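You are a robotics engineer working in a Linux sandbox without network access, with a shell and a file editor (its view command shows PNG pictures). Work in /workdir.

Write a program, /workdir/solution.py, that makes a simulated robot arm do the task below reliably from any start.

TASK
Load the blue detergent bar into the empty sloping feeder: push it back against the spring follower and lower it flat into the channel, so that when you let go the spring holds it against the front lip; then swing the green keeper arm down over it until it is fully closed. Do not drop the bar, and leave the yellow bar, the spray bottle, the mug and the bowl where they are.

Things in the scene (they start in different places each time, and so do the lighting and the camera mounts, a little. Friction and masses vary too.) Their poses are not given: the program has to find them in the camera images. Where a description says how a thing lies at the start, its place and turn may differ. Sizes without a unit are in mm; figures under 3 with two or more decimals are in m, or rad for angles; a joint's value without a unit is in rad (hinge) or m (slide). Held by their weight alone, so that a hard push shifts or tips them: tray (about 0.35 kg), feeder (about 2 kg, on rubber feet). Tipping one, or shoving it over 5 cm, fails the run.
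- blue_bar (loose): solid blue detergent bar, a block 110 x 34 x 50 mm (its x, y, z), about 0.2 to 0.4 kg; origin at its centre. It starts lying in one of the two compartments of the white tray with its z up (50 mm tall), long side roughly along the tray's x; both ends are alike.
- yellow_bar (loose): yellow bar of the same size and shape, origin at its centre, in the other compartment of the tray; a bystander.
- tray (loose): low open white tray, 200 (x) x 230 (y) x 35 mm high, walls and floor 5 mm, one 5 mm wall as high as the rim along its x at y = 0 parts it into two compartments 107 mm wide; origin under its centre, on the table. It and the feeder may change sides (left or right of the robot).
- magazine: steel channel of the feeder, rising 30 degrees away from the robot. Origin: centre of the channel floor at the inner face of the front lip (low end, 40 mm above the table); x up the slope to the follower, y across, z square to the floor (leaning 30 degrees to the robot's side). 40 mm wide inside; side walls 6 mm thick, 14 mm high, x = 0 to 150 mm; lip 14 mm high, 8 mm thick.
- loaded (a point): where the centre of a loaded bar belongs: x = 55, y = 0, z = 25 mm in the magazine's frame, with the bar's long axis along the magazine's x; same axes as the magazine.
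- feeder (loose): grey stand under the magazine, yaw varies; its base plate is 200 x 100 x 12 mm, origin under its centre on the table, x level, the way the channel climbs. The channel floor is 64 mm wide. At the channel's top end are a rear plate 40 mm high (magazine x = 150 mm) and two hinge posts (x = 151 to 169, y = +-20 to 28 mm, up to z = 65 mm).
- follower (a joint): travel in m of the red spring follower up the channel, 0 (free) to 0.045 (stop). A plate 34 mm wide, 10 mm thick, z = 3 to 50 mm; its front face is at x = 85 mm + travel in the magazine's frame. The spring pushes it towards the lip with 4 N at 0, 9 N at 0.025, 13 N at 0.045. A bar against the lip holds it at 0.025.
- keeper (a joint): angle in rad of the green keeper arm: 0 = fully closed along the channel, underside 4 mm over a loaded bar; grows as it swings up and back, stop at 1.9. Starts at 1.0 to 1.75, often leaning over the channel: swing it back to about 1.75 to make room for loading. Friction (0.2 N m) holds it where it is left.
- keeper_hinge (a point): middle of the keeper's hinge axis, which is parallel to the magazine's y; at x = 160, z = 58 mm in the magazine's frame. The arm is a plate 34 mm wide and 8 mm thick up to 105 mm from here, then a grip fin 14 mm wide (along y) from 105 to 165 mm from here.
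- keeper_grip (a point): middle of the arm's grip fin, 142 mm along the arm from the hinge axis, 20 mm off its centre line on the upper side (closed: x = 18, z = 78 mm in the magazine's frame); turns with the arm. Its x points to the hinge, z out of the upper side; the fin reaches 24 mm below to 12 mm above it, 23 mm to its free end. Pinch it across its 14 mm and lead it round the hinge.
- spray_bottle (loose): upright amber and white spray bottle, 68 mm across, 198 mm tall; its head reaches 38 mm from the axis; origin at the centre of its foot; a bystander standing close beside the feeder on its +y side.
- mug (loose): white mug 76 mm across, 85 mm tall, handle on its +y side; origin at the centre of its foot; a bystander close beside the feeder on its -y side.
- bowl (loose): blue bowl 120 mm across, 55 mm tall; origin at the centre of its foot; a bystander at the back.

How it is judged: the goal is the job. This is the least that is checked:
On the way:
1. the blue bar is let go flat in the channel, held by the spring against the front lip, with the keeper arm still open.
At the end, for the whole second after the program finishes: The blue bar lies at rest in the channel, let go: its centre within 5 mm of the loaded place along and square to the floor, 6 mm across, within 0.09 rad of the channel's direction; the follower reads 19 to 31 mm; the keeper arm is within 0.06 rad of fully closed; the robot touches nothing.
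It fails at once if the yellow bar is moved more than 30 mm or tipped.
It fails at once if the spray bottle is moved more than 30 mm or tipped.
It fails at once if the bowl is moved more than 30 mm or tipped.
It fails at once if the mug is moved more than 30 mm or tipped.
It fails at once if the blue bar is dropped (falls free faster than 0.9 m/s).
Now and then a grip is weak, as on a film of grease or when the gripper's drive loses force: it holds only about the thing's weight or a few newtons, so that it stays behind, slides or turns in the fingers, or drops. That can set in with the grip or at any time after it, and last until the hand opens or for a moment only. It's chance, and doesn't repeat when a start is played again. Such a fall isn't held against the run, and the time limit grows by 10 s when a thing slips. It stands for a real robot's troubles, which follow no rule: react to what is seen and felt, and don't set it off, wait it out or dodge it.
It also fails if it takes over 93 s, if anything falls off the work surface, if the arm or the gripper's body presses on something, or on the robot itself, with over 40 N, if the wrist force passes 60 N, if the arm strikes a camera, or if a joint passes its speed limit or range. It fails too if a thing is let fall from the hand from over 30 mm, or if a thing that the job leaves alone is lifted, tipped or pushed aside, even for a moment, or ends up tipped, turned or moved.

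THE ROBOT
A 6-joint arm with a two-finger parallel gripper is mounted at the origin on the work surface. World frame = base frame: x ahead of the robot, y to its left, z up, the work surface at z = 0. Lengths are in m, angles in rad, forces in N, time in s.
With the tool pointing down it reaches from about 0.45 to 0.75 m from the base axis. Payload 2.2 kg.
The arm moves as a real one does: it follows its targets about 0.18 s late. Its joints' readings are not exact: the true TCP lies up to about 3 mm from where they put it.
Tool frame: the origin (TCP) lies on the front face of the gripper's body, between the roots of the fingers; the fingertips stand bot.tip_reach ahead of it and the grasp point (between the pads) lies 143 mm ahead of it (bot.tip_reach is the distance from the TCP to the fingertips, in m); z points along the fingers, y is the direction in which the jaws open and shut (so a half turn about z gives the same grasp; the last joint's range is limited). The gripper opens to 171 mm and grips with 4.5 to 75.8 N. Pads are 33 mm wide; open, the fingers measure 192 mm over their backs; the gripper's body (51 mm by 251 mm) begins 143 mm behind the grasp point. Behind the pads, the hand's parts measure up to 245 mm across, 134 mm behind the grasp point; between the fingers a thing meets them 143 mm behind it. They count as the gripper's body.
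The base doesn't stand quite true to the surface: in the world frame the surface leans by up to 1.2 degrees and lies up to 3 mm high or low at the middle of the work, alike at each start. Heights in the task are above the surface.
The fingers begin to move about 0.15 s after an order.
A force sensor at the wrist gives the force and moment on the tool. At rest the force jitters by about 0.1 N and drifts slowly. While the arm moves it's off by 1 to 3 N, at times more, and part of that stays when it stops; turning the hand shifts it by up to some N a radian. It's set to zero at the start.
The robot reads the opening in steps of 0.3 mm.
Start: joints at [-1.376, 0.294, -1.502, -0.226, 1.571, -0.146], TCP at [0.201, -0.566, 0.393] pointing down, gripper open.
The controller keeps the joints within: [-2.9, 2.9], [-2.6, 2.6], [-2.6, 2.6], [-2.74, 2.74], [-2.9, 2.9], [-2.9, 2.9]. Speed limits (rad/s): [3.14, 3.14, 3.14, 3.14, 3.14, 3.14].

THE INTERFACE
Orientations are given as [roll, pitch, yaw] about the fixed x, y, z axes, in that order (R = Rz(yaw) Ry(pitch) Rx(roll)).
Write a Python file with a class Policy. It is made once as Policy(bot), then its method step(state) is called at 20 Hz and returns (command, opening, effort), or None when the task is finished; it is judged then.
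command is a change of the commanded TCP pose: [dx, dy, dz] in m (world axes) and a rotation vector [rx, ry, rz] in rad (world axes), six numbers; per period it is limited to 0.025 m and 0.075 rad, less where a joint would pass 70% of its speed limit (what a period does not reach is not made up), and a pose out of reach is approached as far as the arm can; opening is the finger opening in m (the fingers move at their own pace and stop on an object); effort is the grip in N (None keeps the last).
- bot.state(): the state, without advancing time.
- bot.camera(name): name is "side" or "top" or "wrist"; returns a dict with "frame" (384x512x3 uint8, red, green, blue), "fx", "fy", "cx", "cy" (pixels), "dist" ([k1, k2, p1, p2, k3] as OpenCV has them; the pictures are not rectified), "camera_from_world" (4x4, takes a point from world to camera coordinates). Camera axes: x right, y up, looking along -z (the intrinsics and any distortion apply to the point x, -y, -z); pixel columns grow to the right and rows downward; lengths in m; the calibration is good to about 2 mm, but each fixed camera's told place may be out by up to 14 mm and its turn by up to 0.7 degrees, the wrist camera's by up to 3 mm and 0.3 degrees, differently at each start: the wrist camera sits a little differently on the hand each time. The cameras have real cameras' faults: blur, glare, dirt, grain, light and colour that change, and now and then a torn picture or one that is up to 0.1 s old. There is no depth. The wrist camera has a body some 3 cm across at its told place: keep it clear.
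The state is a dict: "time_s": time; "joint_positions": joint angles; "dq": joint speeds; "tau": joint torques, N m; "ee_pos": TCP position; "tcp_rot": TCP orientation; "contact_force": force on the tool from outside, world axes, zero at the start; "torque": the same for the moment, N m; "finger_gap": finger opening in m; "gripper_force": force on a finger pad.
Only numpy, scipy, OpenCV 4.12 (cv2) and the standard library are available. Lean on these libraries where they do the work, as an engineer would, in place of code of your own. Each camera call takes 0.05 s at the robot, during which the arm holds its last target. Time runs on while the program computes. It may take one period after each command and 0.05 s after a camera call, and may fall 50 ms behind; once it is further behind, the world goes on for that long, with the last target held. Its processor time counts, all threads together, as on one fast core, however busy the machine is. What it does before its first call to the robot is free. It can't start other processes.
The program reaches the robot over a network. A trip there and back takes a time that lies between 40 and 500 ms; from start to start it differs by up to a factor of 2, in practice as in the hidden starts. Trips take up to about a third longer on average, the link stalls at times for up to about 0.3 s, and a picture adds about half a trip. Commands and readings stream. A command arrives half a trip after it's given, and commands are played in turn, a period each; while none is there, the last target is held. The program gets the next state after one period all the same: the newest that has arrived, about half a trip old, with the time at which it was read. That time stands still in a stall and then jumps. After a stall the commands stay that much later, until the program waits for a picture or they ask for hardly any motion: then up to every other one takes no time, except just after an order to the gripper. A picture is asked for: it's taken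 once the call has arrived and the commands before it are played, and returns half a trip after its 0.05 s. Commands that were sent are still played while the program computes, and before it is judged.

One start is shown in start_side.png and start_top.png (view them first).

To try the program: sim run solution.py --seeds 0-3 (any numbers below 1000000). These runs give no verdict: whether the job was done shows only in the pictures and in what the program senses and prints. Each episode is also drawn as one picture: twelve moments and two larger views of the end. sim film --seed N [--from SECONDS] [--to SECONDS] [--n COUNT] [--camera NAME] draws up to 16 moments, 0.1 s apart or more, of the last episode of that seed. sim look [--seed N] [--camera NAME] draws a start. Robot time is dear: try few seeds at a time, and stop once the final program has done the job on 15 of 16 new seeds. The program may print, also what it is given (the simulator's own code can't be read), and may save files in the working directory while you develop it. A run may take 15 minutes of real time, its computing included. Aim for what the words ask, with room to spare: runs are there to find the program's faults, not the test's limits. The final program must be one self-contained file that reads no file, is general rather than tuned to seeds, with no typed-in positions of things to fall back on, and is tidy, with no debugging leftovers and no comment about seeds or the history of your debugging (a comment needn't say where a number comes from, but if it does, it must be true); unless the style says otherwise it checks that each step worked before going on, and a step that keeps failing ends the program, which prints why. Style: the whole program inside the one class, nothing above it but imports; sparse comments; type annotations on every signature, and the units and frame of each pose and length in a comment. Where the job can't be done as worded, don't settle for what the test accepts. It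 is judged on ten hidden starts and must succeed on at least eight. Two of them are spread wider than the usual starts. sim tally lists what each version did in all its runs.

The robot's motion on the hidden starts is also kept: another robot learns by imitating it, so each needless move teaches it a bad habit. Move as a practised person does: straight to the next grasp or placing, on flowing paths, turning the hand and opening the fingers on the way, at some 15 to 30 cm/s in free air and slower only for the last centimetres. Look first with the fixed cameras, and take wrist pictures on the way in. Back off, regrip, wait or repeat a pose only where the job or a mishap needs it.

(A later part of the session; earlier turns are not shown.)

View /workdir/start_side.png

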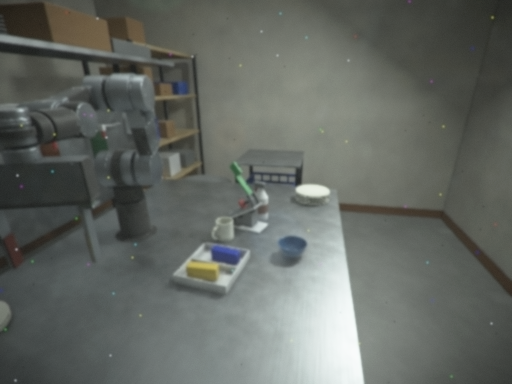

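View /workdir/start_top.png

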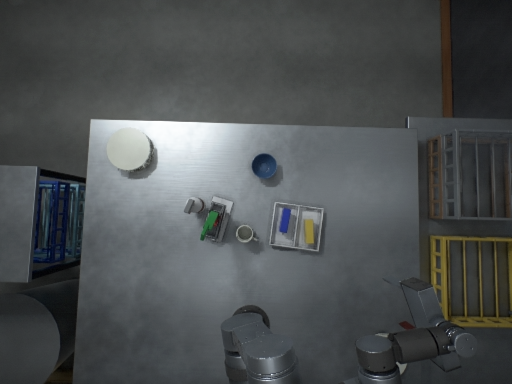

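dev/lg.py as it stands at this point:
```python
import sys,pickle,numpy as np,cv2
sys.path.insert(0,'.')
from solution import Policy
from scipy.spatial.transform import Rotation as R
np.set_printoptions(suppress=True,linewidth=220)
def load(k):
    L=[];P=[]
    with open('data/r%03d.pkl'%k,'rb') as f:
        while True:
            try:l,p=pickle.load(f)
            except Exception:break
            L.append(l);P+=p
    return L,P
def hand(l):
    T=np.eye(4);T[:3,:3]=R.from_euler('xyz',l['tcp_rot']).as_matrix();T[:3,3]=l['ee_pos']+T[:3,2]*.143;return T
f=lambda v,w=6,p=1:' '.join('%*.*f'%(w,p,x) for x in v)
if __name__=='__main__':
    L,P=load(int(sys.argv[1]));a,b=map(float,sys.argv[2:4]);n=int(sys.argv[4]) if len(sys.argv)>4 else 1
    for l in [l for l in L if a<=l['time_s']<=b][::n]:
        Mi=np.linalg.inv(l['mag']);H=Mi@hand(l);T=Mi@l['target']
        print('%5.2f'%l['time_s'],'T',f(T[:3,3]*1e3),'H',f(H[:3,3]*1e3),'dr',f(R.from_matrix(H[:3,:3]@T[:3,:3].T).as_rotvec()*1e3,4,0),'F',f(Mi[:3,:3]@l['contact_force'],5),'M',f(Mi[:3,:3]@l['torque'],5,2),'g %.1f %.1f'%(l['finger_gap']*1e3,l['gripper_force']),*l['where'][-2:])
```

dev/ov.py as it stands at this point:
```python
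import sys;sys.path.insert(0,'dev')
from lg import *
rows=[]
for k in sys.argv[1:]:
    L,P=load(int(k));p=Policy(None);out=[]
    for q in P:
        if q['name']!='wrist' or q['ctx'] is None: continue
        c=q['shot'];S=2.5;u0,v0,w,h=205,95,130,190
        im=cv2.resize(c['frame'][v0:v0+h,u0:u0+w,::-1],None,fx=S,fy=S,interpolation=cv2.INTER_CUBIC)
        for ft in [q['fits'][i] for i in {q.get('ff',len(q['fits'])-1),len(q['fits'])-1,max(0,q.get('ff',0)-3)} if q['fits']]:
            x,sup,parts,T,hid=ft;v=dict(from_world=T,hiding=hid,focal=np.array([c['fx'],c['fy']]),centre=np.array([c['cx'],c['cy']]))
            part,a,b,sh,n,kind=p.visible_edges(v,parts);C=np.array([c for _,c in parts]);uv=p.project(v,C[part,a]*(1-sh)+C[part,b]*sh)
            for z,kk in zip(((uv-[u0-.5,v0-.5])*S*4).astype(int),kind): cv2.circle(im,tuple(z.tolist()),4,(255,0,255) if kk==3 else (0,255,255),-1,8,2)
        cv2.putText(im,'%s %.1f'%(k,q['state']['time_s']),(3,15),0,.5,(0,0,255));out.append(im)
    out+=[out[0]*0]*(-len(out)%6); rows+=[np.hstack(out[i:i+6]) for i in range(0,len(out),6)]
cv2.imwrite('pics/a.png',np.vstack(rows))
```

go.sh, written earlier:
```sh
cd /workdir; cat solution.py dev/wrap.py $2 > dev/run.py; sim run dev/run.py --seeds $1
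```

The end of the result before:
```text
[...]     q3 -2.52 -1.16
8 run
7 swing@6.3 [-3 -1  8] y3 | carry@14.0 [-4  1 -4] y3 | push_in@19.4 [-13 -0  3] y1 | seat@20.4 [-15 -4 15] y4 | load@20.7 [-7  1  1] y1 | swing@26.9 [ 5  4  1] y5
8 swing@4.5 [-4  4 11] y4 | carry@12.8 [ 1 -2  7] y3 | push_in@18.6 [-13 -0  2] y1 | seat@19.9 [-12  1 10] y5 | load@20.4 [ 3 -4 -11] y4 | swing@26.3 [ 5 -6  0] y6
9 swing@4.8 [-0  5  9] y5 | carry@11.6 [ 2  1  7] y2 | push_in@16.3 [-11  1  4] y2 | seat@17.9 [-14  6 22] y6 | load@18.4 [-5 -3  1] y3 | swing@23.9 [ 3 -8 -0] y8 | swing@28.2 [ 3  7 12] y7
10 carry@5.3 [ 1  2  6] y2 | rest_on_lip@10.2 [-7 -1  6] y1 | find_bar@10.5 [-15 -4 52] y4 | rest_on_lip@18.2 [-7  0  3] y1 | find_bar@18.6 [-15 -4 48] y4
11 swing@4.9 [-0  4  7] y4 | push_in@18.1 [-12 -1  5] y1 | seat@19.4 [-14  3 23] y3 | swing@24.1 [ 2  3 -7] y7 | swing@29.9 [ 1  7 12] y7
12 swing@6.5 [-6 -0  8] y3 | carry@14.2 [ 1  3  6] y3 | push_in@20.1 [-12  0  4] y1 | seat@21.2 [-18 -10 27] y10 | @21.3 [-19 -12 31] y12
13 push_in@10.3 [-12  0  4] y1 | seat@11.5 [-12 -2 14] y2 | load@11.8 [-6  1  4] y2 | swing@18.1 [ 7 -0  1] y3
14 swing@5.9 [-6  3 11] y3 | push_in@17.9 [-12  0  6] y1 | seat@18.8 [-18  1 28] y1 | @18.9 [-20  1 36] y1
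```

```bash
cd /workdir; python3 dev/lg.py 14 17.5 19; python3 dev/lg.py 12 20.3 21.5 2; python3 dev/lg.py 10 8.5 11.3 2; python3 dev/ov.py 9 10 11
```

View /workdir/pics/a.png

```text
17.52 T  102.9    0.8   56.1 H   98.7    0.8   67.6 dr   -1   62    1 F -11.2   0.3   7.0 M  0.13  3.99 -0.04 g 33.8 50.0 push_in:202 move:432
17.57 T  102.7    0.8   54.7 H  100.1    0.8   66.5 dr   -1   57    1 F -11.1  -0.2   6.3 M  0.07  3.78 -0.01 g 33.8 50.0 push_in:202 move:432
17.62 T  102.6    0.8   53.2 H  100.7    0.9   65.5 dr   -1   54    1 F -11.2   0.0   6.0 M  0.03  3.76 -0.01 g 33.8 50.0 push_in:202 move:432
17.67 T  102.6    0.7   51.8 H  100.9    1.0   64.2 dr   -1   48    1 F -11.1   0.0   6.1 M  0.00  3.78 -0.00 g 33.8 50.0 push_in:202 move:432
17.72 T  102.6    0.7   50.6 H  100.8    1.0   62.7 dr   -1   43    1 F -11.2   0.3   6.0 M  0.01  3.84 -0.01 g 33.8 50.0 push_in:202 move:432
17.76 T  102.6    0.7   49.6 H  100.6    1.1   61.5 dr   -1   38    1 F -11.5   0.5   5.7 M  0.05  3.86  0.00 g 33.8 50.0 push_in:202 move:432
17.82 T  102.6    0.7   49.0 H  100.1    1.2   59.4 dr   -1   31    1 F -12.0   0.4   5.8 M  0.05  3.97  0.03 g 33.8 50.0 push_in:202 move:432
17.86 T  102.6    0.6   48.6 H   99.8    1.2   58.4 dr   -1   28    1 F -12.2   0.2   5.5 M  0.05  4.04  0.02 g 33.8 50.0 push_in:202 move:432
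17.93 T  102.6    0.6   48.4 H   99.3    1.2   56.3 dr   -1   22    1 F -12.3   0.1   6.0 M  0.05  4.06  0.02 g 33.8 50.0 push_in:202 move:432
17.97 T  102.6    0.5   48.4 H   99.1    1.2   55.0 dr   -1   18    1 F -12.0   0.2   5.6 M  0.08  4.04  0.00 g 33.8 50.0 push_in:202 move:432
18.02 T  102.6    0.5   48.4 H   98.8    1.2   53.2 dr   -0   15    1 F -11.7  -0.1   5.3 M  0.08  4.09  0.03 g 33.8 50.0 push_in:202 move:432
18.07 T  102.6    0.5   48.3 H   98.6    1.2   51.8 dr   -0   13    1 F -12.0  -0.2   5.2 M  0.08  4.12  0.03 g 33.8 50.0 seat:225 move:432
18.12 T  102.6    0.5   48.0 H   98.5    1.2   50.4 dr   -0   12    1 F -11.7   0.0   5.3 M  0.08  4.08  0.01 g 33.8 50.0 seat:225 move:432
18.18 T  102.6    0.5   47.6 H   98.4    1.2   49.3 dr   -0   11    1 F -11.7   0.2   5.1 M  0.09  4.01  0.02 g 33.8 50.0 seat:225 move:432
18.21 T  102.6    0.5   47.2 H   98.3    1.2   48.6 dr   -0   10    1 F -11.7   0.1   5.2 M  0.09  3.97  0.04 g 33.8 50.0 seat:225 move:432
18.27 T  102.6    0.5   46.8 H   98.0    1.2   47.7 dr   -0   10    1 F -12.1   0.1   5.0 M  0.09  3.88  0.02 g 33.8 50.0 seat:225 move:432
18.32 T  102.6    0.5   46.4 H   98.0    1.2   47.2 dr   -0   10    1 F -11.8   0.2   4.9 M  0.10  3.79  0.03 g 33.8 50.0 seat:225 move:432
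18.37 T  102.6    0.5   46.0 H   97.9    1.2   46.9 dr   -0   10    1 F -11.9   0.2   4.9 M  0.12  3.80  0.03 g 33.8 50.0 seat:225 move:432
18.43 T  102.6    0.5   45.6 H   97.9    1.2   46.7 dr   -0   10    1 F -11.9   0.2   5.2 M  0.12  3.87  0.01 g 33.8 50.0 seat:225 move:432
18.48 T  102.6    0.5   45.2 H   98.1    1.2   46.5 dr    0    9    1 F -11.9   0.3   5.3 M  0.13  3.91  0.02 g 33.8 50.0 seat:225 move:432
18.52 T  102.6    0.5   44.8 H   98.1    1.2   46.2 dr    0    9    1 F -11.7   0.3   5.4 M  0.14  3.98  0.01 g 33.8 50.0 seat:225 move:432
18.57 T  102.6    0.5   44.4 H   98.1    1.2   45.9 dr    0    9    1 F -12.1   0.5   5.3 M  0.13  3.97  0.02 g 33.8 50.0 seat:225 move:432
18.62 T  102.6    0.5   44.0 H   98.1    1.2   45.5 dr    0    9    1 F -11.8   0.4   5.2 M  0.15  3.96  0.01 g 33.8 50.0 seat:225 move:432
18.68 T  102.6    0.5   43.6 H   98.1    1.2   45.1 dr    0    9    1 F -12.0   0.3   5.5 M  0.16  3.96  0.03 g 33.8 50.0 seat:225 move:432
18.72 T  102.4    0.5   43.6 H   98.1    1.1   44.8 dr    0    9    1 F -12.9   0.4   9.1 M  0.20  4.48 -0.00 g 33.8 50.0 seat:229 move:432
18.77 T  101.7    0.5   43.6 H   98.2    1.1   44.6 dr   -0    9    1 F -15.3   1.0  19.0 M  0.27  5.98 -0.02 g 33.8 50.0 seat:229 move:432
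18.82 T  100.4    0.5   43.7 H   98.3    1.1   44.4 dr   -0    8    1 F -17.5   1.2  27.9 M  0.37  7.36 -0.05 g 33.8 50.0 seat:229 move:432
18.87 T  100.4    0.5   43.7 H   98.4    1.1   44.3 dr   -0    7    2 F -19.7   1.4  35.7 M  0.43  8.54 -0.09 g 33.8 50.0
20.34 T   66.9   -1.2   43.7 H   61.1    0.7   49.8 dr    5   12    4 F -12.1  -0.2   4.3 M -0.05  3.95 -0.15 g 33.8 50.0 push_in:202 move:432
20.44 T   66.9   -1.2   43.4 H   61.1    0.4   47.0 dr    5   12    4 F -11.8  -0.2   4.2 M -0.03  3.91 -0.16 g 33.8 50.0 push_in:202 move:432
20.54 T   66.9   -1.2   43.3 H   61.1    0.2   44.9 dr    4   12    4 F -12.1   0.0   3.7 M -0.05  3.85 -0.14 g 33.8 50.0 seat:225 move:432
20.63 T   66.9   -1.2   42.6 H   61.1    0.1   43.8 dr    4   12    4 F -12.3  -0.3   3.8 M -0.08  3.86 -0.14 g 33.8 50.0 seat:225 move:432
20.73 T   66.9   -1.2   41.8 H   61.2    0.2   43.3 dr    4   12    4 F -12.3  -0.5   4.2 M -0.17  3.88 -0.16 g 33.8 50.0 seat:225 move:432
20.84 T   66.9   -1.2   41.0 H   61.3    0.2   43.0 dr    4   11    3 F -12.3  -0.7   4.3 M -0.21  3.89 -0.17 g 33.8 50.0 seat:225 move:432
20.94 T   66.9   -1.2   40.2 H   61.3    0.2   42.3 dr    4   11    3 F -12.3  -0.5   4.4 M -0.18  3.88 -0.17 g 33.8 50.0 seat:225 move:432
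21.02 T   66.9   -1.2   39.4 H   61.3    0.3   41.7 dr    5   11    3 F -12.7  -1.0   5.8 M -0.28  3.96 -0.17 g 33.8 50.0 seat:225 move:432
21.14 T   66.0   -1.2   39.4 H   61.4    0.4   41.3 dr    5   10    3 F -15.7  -6.0  17.2 M -1.80  4.87 -0.23 g 33.8 50.0 seat:229 move:432
21.24 T   62.9   -1.2   39.6 H   61.4    0.5   41.0 dr    6    9    2 F -17.8 -10.3  27.2 M -3.16  5.61 -0.25 g 33.8 50.0 seat:229 move:432
 8.55 T   32.3    0.0   97.3 H   30.0    0.3  109.2 dr    0   14   -0 F  -1.3  -0.1  -1.2 M  0.06  0.45 -0.04 g 33.8 50.0 rest_on_lip:239 move:432
 8.64 T   33.4   -0.0   92.4 H   30.4    0.5  105.9 dr    1   17    0 F  -1.5   0.6  -1.6 M  0.07  0.46 -0.03 g 33.8 50.0 rest_on_lip:239 move:432
 8.74 T   34.4   -0.0   87.5 H   31.0    0.4  101.3 dr    0   19    0 F  -1.4   0.6  -1.5 M  0.05  0.49 -0.03 g 33.8 50.0 rest_on_lip:239 move:432
 8.84 T   35.5    0.0   82.6 H   31.8    0.4   96.5 dr    0   19    0 F  -1.1   0.3  -1.9 M  0.06  0.47 -0.06 g 33.8 50.0 rest_on_lip:239 move:432
 8.94 T   36.6    0.0   77.8 H   32.9    0.4   91.6 dr    0   20    0 F  -1.5   0.4  -2.1 M  0.07  0.48 -0.03 g 33.8 50.0 rest_on_lip:239 move:432
 9.05 T   37.7    0.0   72.9 H   34.0    0.4   86.3 dr    0   19    0 F  -1.5  -0.1  -2.1 M  0.05  0.50 -0.03 g 33.8 50.0 rest_on_lip:239 move:432
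 9.15 T   38.7   -0.0   68.0 H   34.5    0.4   81.4 dr    0   21    0 F  -1.3   0.4  -1.6 M  0.06  0.53 -0.03 g 33.8 50.0 rest_on_lip:239 move:432
 9.24 T   39.8   -0.0   63.3 H   35.0    0.3   77.0 dr   -0   22    0 F  -1.4   0.1  -1.8 M  0.06  0.54 -0.03 g 33.8 50.0 rest_on_lip:239 move:432
 9.33 T   40.6   -0.0   59.5 H   36.1    0.4   72.6 dr   -0   21    0 F  -1.7   0.6  -2.0 M  0.06  0.53 -0.03 g 33.8 50.0 rest_on_lip:239 move:432
 9.44 T   41.0    0.0   57.6 H   37.3    0.4   67.3 dr   -0   16    0 F  -1.8  -0.1  -1.9 M  0.07  0.55 -0.04 g 33.8 50.0 rest_on_lip:239 move:432
 9.54 T   41.1    0.0   57.1 H   37.3    0.3   62.5 dr   -0   13    1 F  -4.2  -0.5   0.5 M -0.13  1.33 -0.01 g 33.8 50.0 rest_on_lip:239 move:432
 9.63 T   41.1    0.0   56.8 H   36.9    0.1   59.0 dr   -1   11    1 F  -6.5  -0.6   2.4 M -0.25  2.02  0.02 g 33.8 50.0 rest_on_lip:241 move:432
 9.75 T   41.1   -0.0   55.1 H   37.6    0.0   56.8 dr   -1    8    1 F  -6.2  -0.7   2.9 M -0.24  2.07  0.04 g 33.8 50.0 rest_on_lip:241 move:432
 9.85 T   41.1   -0.0   53.1 H   37.9    0.0   56.1 dr   -1    6    1 F  -6.4  -1.1   3.1 M -0.29  2.18  0.05 g 33.8 50.0 rest_on_lip:241 move:432
 9.94 T   41.1    0.0   51.1 H   38.4    0.0   55.4 dr   -1    5    1 F  -6.7  -1.0   3.2 M -0.31  2.18  0.07 g 33.8 50.0 rest_on_lip:241 move:432
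10.05 T   41.1    0.0   49.1 H   38.7   -0.0   53.8 dr   -1    4    1 F  -6.7  -0.9   3.4 M -0.33  2.13  0.07 g 33.8 50.0 rest_on_lip:241 move:432
10.15 T   41.1    0.0   47.1 H   38.6   -0.0   51.9 dr   -1    4    1 F  -6.8  -1.0   3.3 M -0.31  2.11  0.08 g 33.8 50.0 rest_on_lip:241 move:432
10.25 T   41.1   -0.0   45.3 H   38.5   -0.1   49.9 dr   -1    5    1 F  -7.2  -1.1   5.9 M -0.31  2.56  0.10 g 33.8 50.0 rest_on_lip:241 move:432
10.34 T   41.1   -0.0   45.3 H   38.5   -0.0   48.7 dr   -1    3    2 F -15.2  -3.8  34.3 M -1.04  6.39  0.30 g 33.8 50.0 find_bar:245 release:477
10.44 T   41.1   -0.0   45.3 H   40.0    0.3   47.7 dr   -1   -1    1 F -14.1  -4.0  45.3 M -1.14  7.32  0.13 g 33.8 50.0 find_bar:245 release:477
10.53 T   41.1   -0.0   45.3 H   41.0    0.5   47.1 dr   -1   -4    1 F  -5.3  -1.6  17.7 M -0.54  2.33  0.05 g 34.2 8.5 find_bar:245 release:477
10.63 T   41.3    0.0   46.0 H   41.8    0.5   45.3 dr    0   -3    0 F  -0.3   1.2   0.0 M  0.18  0.45 -0.07 g 42.8 0.0 find_bar:247 move:432
10.75 T   42.2    0.0   49.6 H   41.6    0.3   45.0 dr    0   -2    0 F  -0.3   0.6   0.0 M  0.10  0.47 -0.05 g 49.3 0.0 find_bar:247 move:432
10.85 T   44.4   -0.0   57.6 H   41.5    0.1   45.0 dr   -0   -3   -0 F  -0.2   0.0   0.1 M  0.06  0.46 -0.03 g 50.0 0.0 find_bar:247 move:432
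10.95 T   47.3   -0.0   68.5 H   41.0   -0.1   46.2 dr   -1   -2    0 F  -0.1   0.0  -0.4 M  0.05  0.46 -0.04 g 50.0 0.0 find_bar:247 move:432
11.05 T   50.3    0.0   80.1 H   41.6   -0.4   50.5 dr   -1   -2    0 F  -0.8   0.5  -0.9 M  0.06  0.47 -0.03 g 50.0 0.0 find_bar:247 move:432
11.15 T   53.4   -0.0   91.7 H   44.1   -0.6   58.7 dr   -1   -3   -0 F  -0.7   0.1  -0.4 M  0.04  0.45 -0.04 g 50.0 0.0 find_bar:247 move:432
11.25 T   56.2   -0.0  102.3 H   47.3   -0.4   69.2 dr   -1   -4   -0 F   0.1  -0.2  -0.9 M  0.06  0.44 -0.03 g 50.0 0.0 find_bar:247 move:432
```

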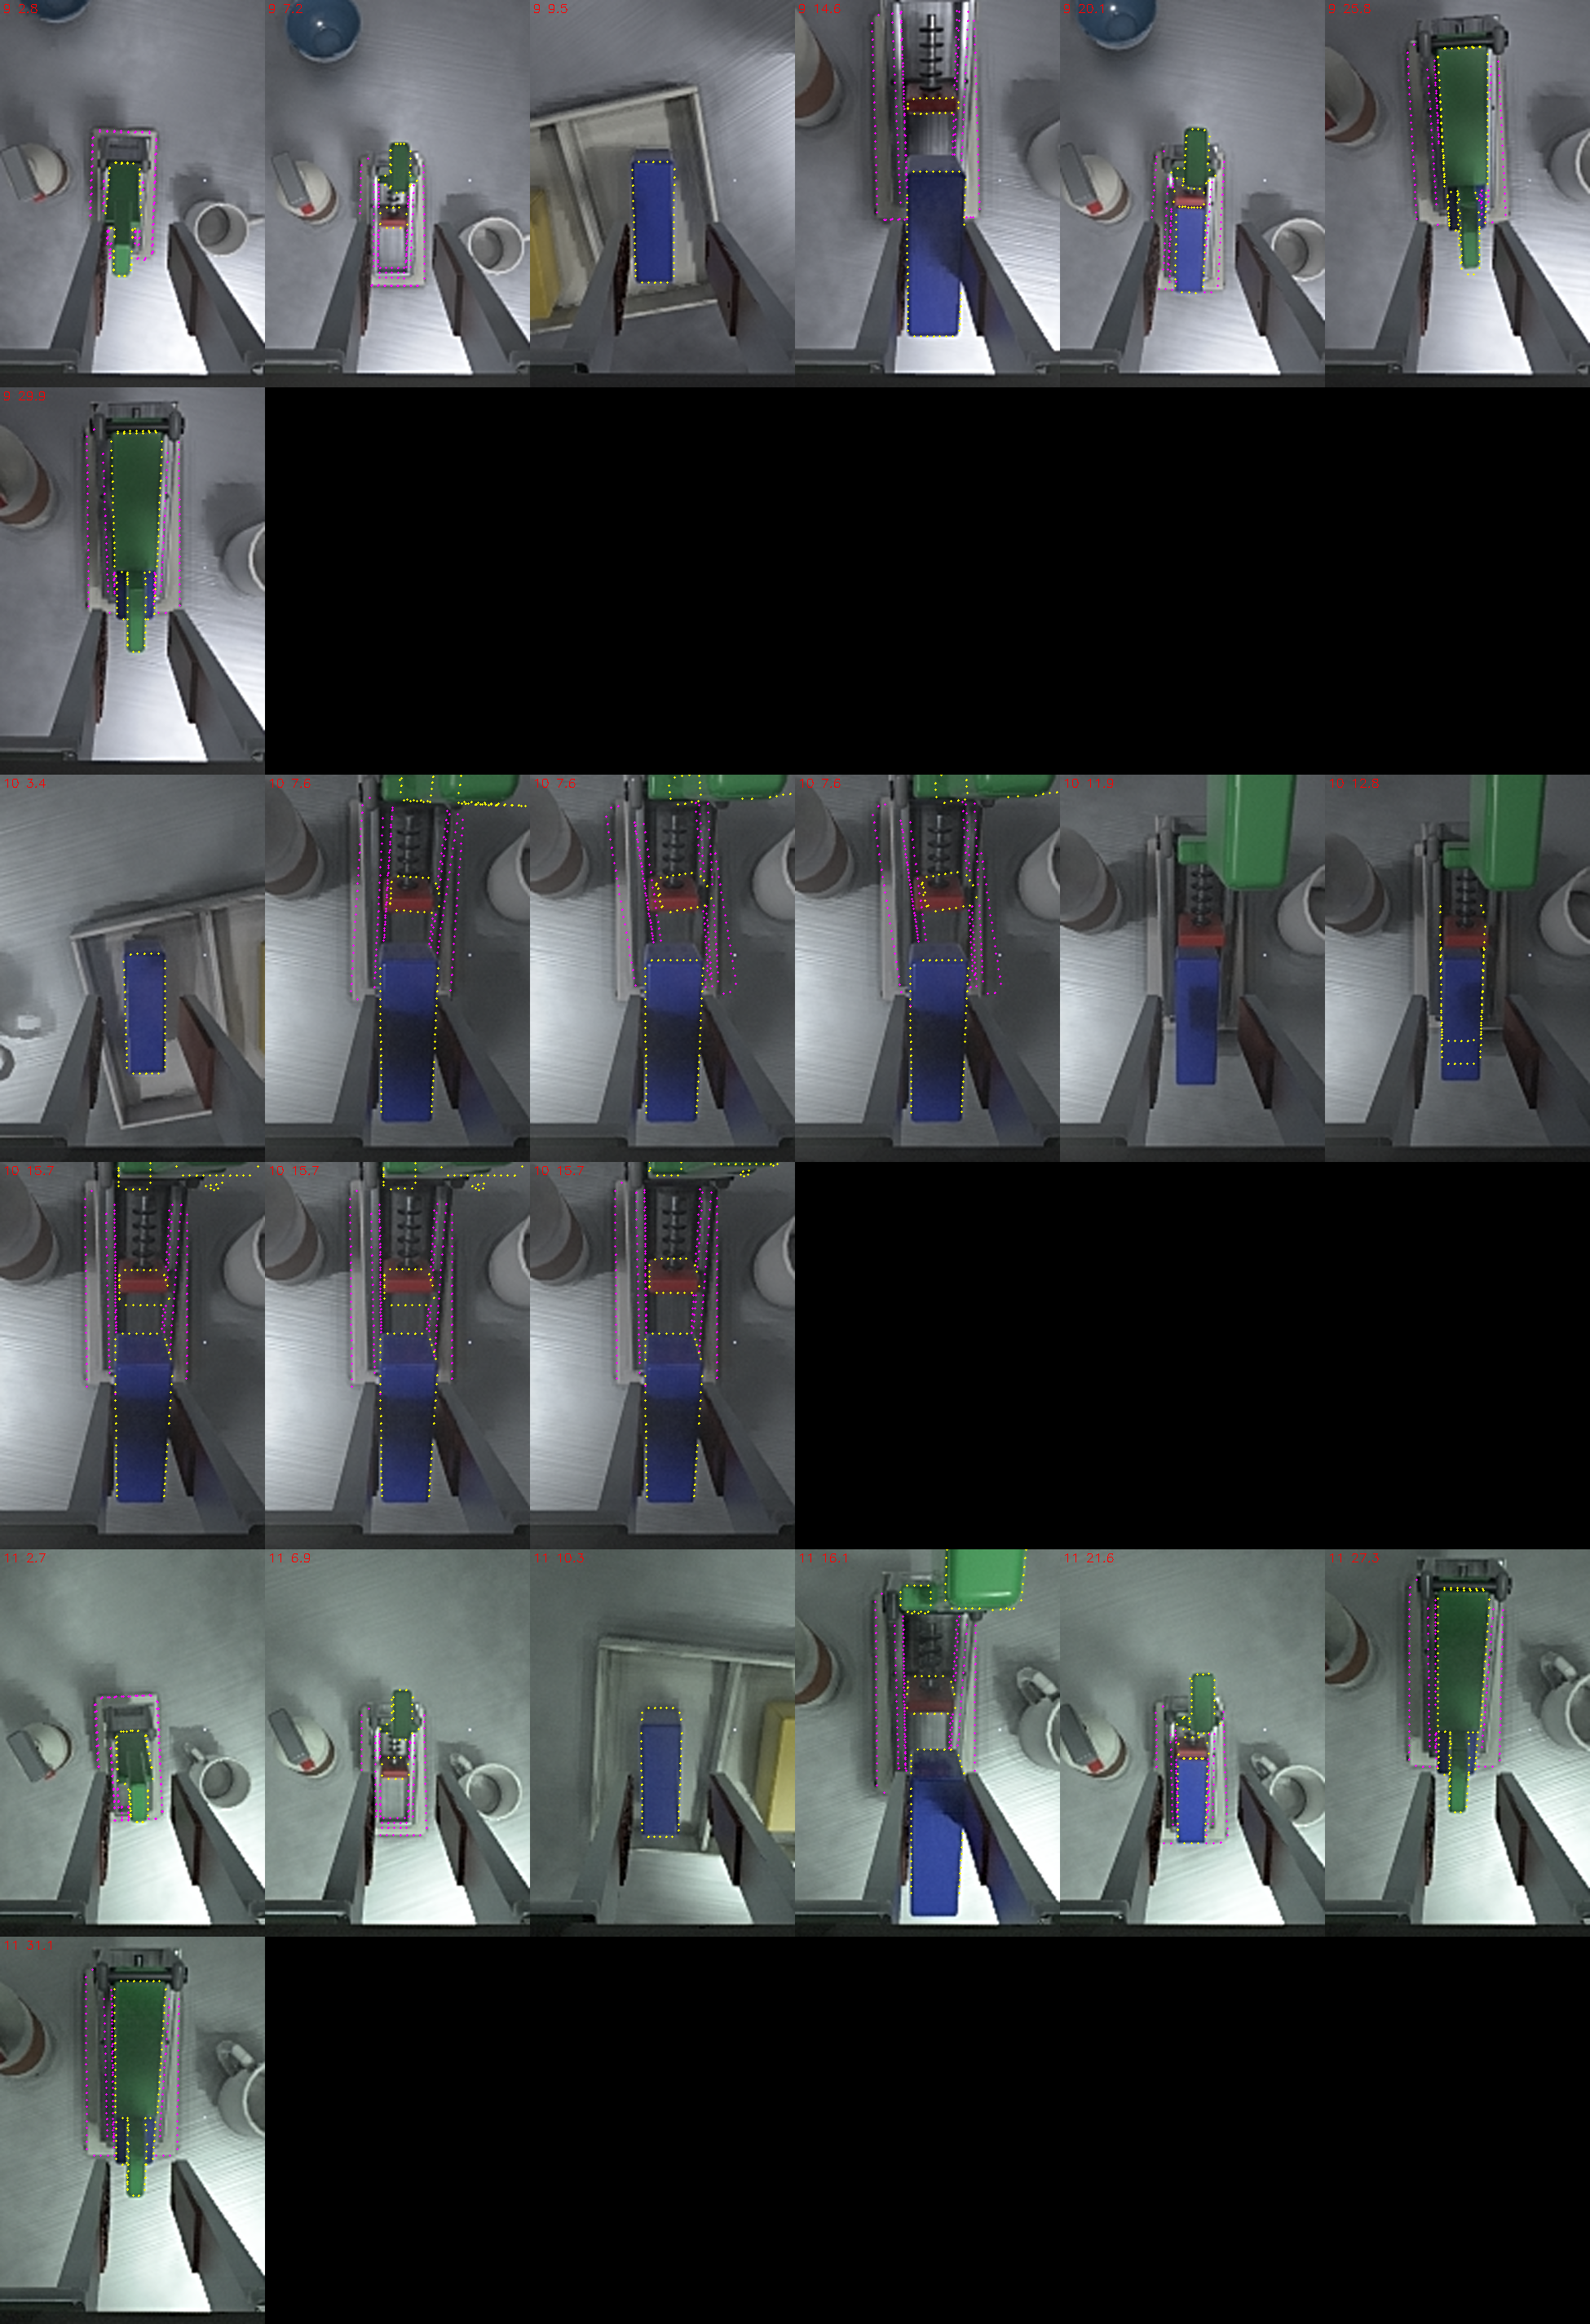

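```bash
cd /workdir; cat > dev/t_mu.py <<'E'

Dev=Policy
class Policy(Dev):
    BAR_GRIP=12.0
    def run(s):
        s.survey()
        yield from s.pick()
        yield from s.hold(4); f0=s.force(); z0=s.hand()[2,3]; o=[]
        def w(): o.append((round((s.hand()[2,3]-z0)*1e3,1),round((s.force()-f0)[2],1))); return (s.force()-f0)[2]>36
        yield from s.move([(s.shifted(s.target,(0,0,-.006)),.005)],w,blend=.1)
        print('MU',[(float(a),float(b)) for a,b in o[::2]])
E
sh dev/go.sh 20-23 dev/t_mu.py | grep -E "MU|seed.*ran|stopped"
```

```text
seed 20: ran (7.98 s, 0.15 s of it while the program computed)
    MU [(0.0, 0.0), (-0.2, 0.1), (-0.2, 0.1), (-0.5, 0.2), (-0.9, 0.3), (-1.4, 0.2), (-1.9, 0.2), (-2.4, 0.1), (-2.9, -0.1), (-3.4, 0.1), (-3.9, -0.2), (-4.4, -0.1), (-4.9, 0.3), (-5.4, 0.2)]
seed 21: ran (9.43 s, 0.18 s of it while the program computed)
    MU [(0.0, 0.0), (-0.0, 0.7), (-0.0, 1.3), (-0.0, 5.5), (-0.1, 8.6), (-0.2, 10.5), (-0.4, 10.2), (-0.6, 10.8), (-0.8, 11.1), (-1.0, 11.5), (-1.2, 11.7), (-1.4, 12.1), (-1.6, 12.0), (-1.9, 12.1)]
seed 22: ran (8.09 s, 0.17 s of it while the program computed)
    MU [(0.0, 0.0), (-0.1, -0.1), (-0.1, -0.1), (-0.5, 0.4), (-0.7, 0.3), (-0.7, 0.3), (-1.8, 0.2), (-1.9, 0.4), (-2.2, 0.1), (-2.4, 0.3), (-2.4, 0.3), (-3.6, 0.7), (-4.1, 0.3), (-4.6, 0.3)]
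seed 23: ran (10.02 s, 0.19 s of it while the program computed)
    MU [(0.0, 0.0), (-0.0, 0.9), (-0.0, 2.1), (-0.1, 3.0), (-0.1, 6.1), (-0.1, 10.4), (-0.1, 14.2), (-0.3, 13.4), (-0.6, 13.7), (-0.8, 13.9), (-1.1, 14.1), (-1.4, 14.0), (-1.7, 14.2), (-2.0, 14.2)]
```

```bash
cd /workdir; ls data | tail -5; for k in 15 16 17 18; do python3 dev/lg.py $k 4 10 4 | tail -14| cut -c1-6,32-;  echo; done; python3 dev/ov.py 15 16 17 18
```

```text
r014.pkl
r015.pkl
r016.pkl
r017.pkl
r018.pkl
 4.02  208.1 -441.4  -66.8 dr    6    4    1 F   0.3   0.4  -0.1 M  0.12 -0.27 -0.10 g 50.0 0.0 pick:134 move:432
 4.22  194.4 -439.1  -83.5 dr    2    2    0 F   0.2  -0.9  -0.1 M  0.11 -0.26 -0.06 g 50.0 0.0 pick:134 move:432
 4.42  186.1 -439.2  -93.8 dr    1    1   -0 F  -0.2  -0.5  -0.3 M  0.10 -0.26 -0.07 g 50.0 0.0 pick:138 grip:461
 4.62  184.4 -439.8  -96.4 dr   -0   -1    0 F  -0.0  -0.4   0.1 M  0.11 -0.27 -0.08 g 50.0 0.0 pick:138 grip:461
 4.82  184.2 -439.7  -96.8 dr   -0   -1   -0 F   0.9   0.9   1.7 M  0.33 -0.06 -0.33 g 33.8 12.0 pick:138 grip:461
 5.02  184.2 -439.7  -96.8 dr    0   -1    0 F   0.5   0.3   1.9 M  0.30 -0.11 -0.20 g 33.8 12.0 run:966 hold:443
 5.22  183.8 -439.8  -97.1 dr    0   -1    0 F   0.7   0.2   1.4 M  0.24 -0.28 -0.16 g 33.8 12.0 run:968 move:432
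 5.42  183.4 -439.8  -97.4 dr    0   -0    0 F   0.3   0.3   1.6 M  0.27 -0.23 -0.18 g 33.8 12.0 run:968 move:432
 5.62  182.8 -439.9  -98.2 dr    0    0    0 F   0.4   0.3   1.6 M  0.25 -0.21 -0.16 g 33.8 12.0 run:968 move:432
 5.82  182.3 -439.9  -99.0 dr    0    0    0 F   0.2   0.4   1.2 M  0.24 -0.21 -0.15 g 33.8 12.0 run:968 move:432
 6.02  181.8 -439.9  -99.9 dr   -0    0    0 F   0.1   0.0   1.3 M  0.23 -0.22 -0.16 g 33.8 12.0 run:968 move:432
 6.22  181.3 -439.9 -100.7 dr   -0    0    0 F   0.7   0.1   1.4 M  0.22 -0.21 -0.14 g 33.8 12.0 run:968 move:432
 6.38  180.9 -439.9 -101.4 dr   -0    0    0 F   0.5   0.3   1.6 M  0.20 -0.21 -0.14 g 33.8 12.0

 5.40   14.7  510.5   71.8 dr    5   12    5 F   0.5   0.9   1.6 M  0.09 -0.14 -0.06 g 50.0 0.0 pick:134 move:432
 5.60   -7.3  502.0   51.2 dr    3    8    4 F  -0.3  -0.4  -0.2 M  0.06 -0.09 -0.03 g 50.0 0.0 pick:134 move:432
 5.80  -24.2  496.9   33.3 dr    1    3    2 F   0.3  -0.4  -0.4 M  0.08 -0.09 -0.05 g 50.0 0.0 pick:134 move:432
 6.00  -33.9  495.5   20.2 dr    1    1    1 F  -0.2  -0.0  -0.1 M  0.08 -0.09 -0.06 g 50.0 0.0 pick:134 move:432
 6.20  -37.4  495.0   14.7 dr    0    0    0 F  -0.4   0.1   0.1 M  0.09 -0.11 -0.04 g 50.0 0.0 pick:138 grip:461
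 6.40  -37.4  495.1   14.2 dr    1   -1   -0 F  -0.2  -0.1   0.1 M  0.09 -0.11 -0.03 g 37.3 0.0 pick:138 grip:461
 6.59  -37.4  495.3   14.2 dr    1   -1   -0 F   0.5   0.4   3.9 M -0.03  0.38  0.02 g 34.2 12.0 run:966 hold:443
 6.80  -37.4  495.3   14.2 dr    1   -1   -0 F   0.4  -0.4   7.1 M -0.13  0.86  0.11 g 34.2 12.0 run:968 move:432
 7.00  -37.4  495.4   14.2 dr    1   -1   -0 F   0.2  -2.1  12.8 M -0.66  1.88  0.42 g 34.2 12.0 run:968 move:432
 7.19  -37.3  495.5   13.9 dr    2   -2   -0 F   0.7  -3.8  18.3 M -1.02  2.64  0.75 g 34.2 12.0 run:968 move:432
 7.39  -36.9  495.7   13.2 dr    2   -4   -0 F   1.9  -3.6  18.0 M -0.91  2.36  0.71 g 34.2 12.0 run:968 move:432
 7.59  -36.6  495.9   12.5 dr    2   -6   -1 F   2.9  -3.4  18.1 M -0.84  2.11  0.67 g 34.2 12.0 run:968 move:432
 7.80  -36.4  496.1   12.0 dr    3   -7   -1 F   3.7  -3.0  18.3 M -0.80  1.93  0.64 g 34.2 12.0 run:968 move:432
 8.00  -36.2  496.2   11.2 dr    3   -8   -1 F   4.4  -2.5  17.9 M -0.74  1.64  0.59 g 34.2 12.0 run:968 move:432

 4.02  -48.0 -412.8   68.5 dr   -3   16    2 F   0.2   0.2   0.1 M  0.06  0.09 -0.04 g 50.0 0.0 pick:134 move:432
 4.22  -57.4 -412.6   51.6 dr   -1    2    1 F  -0.1  -0.5  -0.0 M  0.04  0.08 -0.03 g 50.0 0.0 pick:134 move:432
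 4.41  -62.2 -412.3   43.1 dr   -0    1    1 F  -0.4  -0.1  -0.4 M  0.04  0.10 -0.03 g 50.0 0.0 pick:138 grip:461
 4.61  -62.9 -412.2   41.6 dr   -1   -1    1 F  -0.0  -0.1  -0.1 M  0.04  0.08 -0.03 g 46.6 0.0 pick:138 grip:461
 4.69  -63.0 -412.2   41.5 dr   -1   -2    1 F   0.1  -0.1   0.1 M  0.05  0.11 -0.04 g 37.3 0.0 pick:138 grip:461
 5.01  -63.2 -411.6   41.2 dr    0   -2    0 F   1.3   1.1   2.5 M  0.41  0.20 -0.26 g 33.8 12.0 run:966 hold:443
 5.22  -63.4 -411.7   41.1 dr    0   -2   -0 F   1.9   1.3   1.9 M  0.42 -0.02 -0.26 g 33.8 12.0 run:968 move:432
 5.42  -63.7 -411.8   41.1 dr    0   -1    0 F   2.1   1.3   1.7 M  0.41 -0.09 -0.25 g 33.8 12.0 run:968 move:432
 5.58  -64.4 -412.0   40.8 dr   -0    0    0 F   1.6   0.7   2.3 M  0.31  0.12 -0.18 g 33.8 12.0 run:968 move:432
 5.83  -65.0 -412.1   40.0 dr   -1    1    0 F   1.5   0.3   2.4 M  0.23  0.16 -0.14 g 33.8 12.0 run:968 move:432
 6.01  -65.2 -412.0   39.6 dr   -1    0    0 F   1.0   0.6   2.6 M  0.28  0.24 -0.15 g 33.8 12.0 run:968 move:432
 6.06  -65.3 -412.0   39.4 dr   -1    0    0 F   1.0   0.3   2.7 M  0.26  0.22 -0.15 g 33.8 12.0 run:968 move:432
 6.42  -66.0 -412.0   37.9 dr   -0   -0    0 F   1.5   0.2   2.5 M  0.18  0.13 -0.12 g 33.8 12.0 run:968 move:432

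 5.98  -27.3  695.5   99.1 dr   -4    9  -19 F   0.1   0.1   1.6 M  0.06 -0.10 -0.01 g 50.0 0.0 pick:134 move:432
 6.17  -46.2  698.6   78.4 dr   -3    7   -7 F  -0.5   0.4   0.4 M  0.08 -0.07 -0.01 g 50.0 0.0 pick:134 move:432
 6.38  -60.9  700.7   59.5 dr   -1    2   -0 F   0.2   0.5  -0.2 M  0.07 -0.08 -0.03 g 50.0 0.0 pick:134 move:432
 6.58  -68.3  700.8   48.1 dr   -1    1    0 F  -0.5  -0.1  -0.1 M  0.06 -0.07 -0.01 g 50.0 0.0 pick:138 grip:461
 6.77  -70.4  701.1   44.6 dr    0   -0    0 F  -0.5   0.2   0.2 M  0.09 -0.07 -0.02 g 50.0 0.0 pick:138 grip:461
 6.97  -70.5  701.3   44.2 dr    1   -1   -0 F  -0.5   0.1   0.3 M  0.06 -0.08 -0.02 g 36.2 0.0 pick:138 grip:461
 7.06  -70.6  701.6   44.3 dr    1   -1   -1 F  -0.1   1.0   1.0 M  0.12 -0.00 -0.09 g 33.8 12.0 run:966 hold:443
 7.38  -70.6  701.7   44.3 dr    1   -1   -1 F   0.6   0.1   4.2 M -0.11  0.36  0.05 g 33.8 12.0 run:968 move:432
 7.58  -70.6  701.6   44.3 dr    1   -1   -0 F   1.1  -0.7   6.4 M -0.26  0.58  0.20 g 33.8 12.0 run:968 move:432
 7.78  -70.6  701.7   44.2 dr    2   -1   -0 F   1.6  -5.4  14.6 M -1.37  1.79  1.04 g 33.8 12.0 run:968 move:432
 7.97  -70.4  701.8   43.9 dr    2   -2   -0 F   1.7  -7.6  18.0 M -1.82  2.15  1.31 g 33.8 12.0 run:968 move:432
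 8.18  -70.0  701.8   43.0 dr    2   -4   -0 F   3.1  -7.5  17.8 M -1.76  1.78  1.30 g 33.8 12.0 run:968 move:432
 8.38  -69.7  701.9   42.3 dr    2   -6   -1 F   4.3  -7.2  17.2 M -1.70  1.45  1.28 g 33.8 12.0 run:968 move:432
 8.58  -69.5  702.0   41.4 dr    2   -7   -1 F   5.4  -6.6  16.8 M -1.64  1.15  1.24 g 33.8 12.0 run:968 move:432
```

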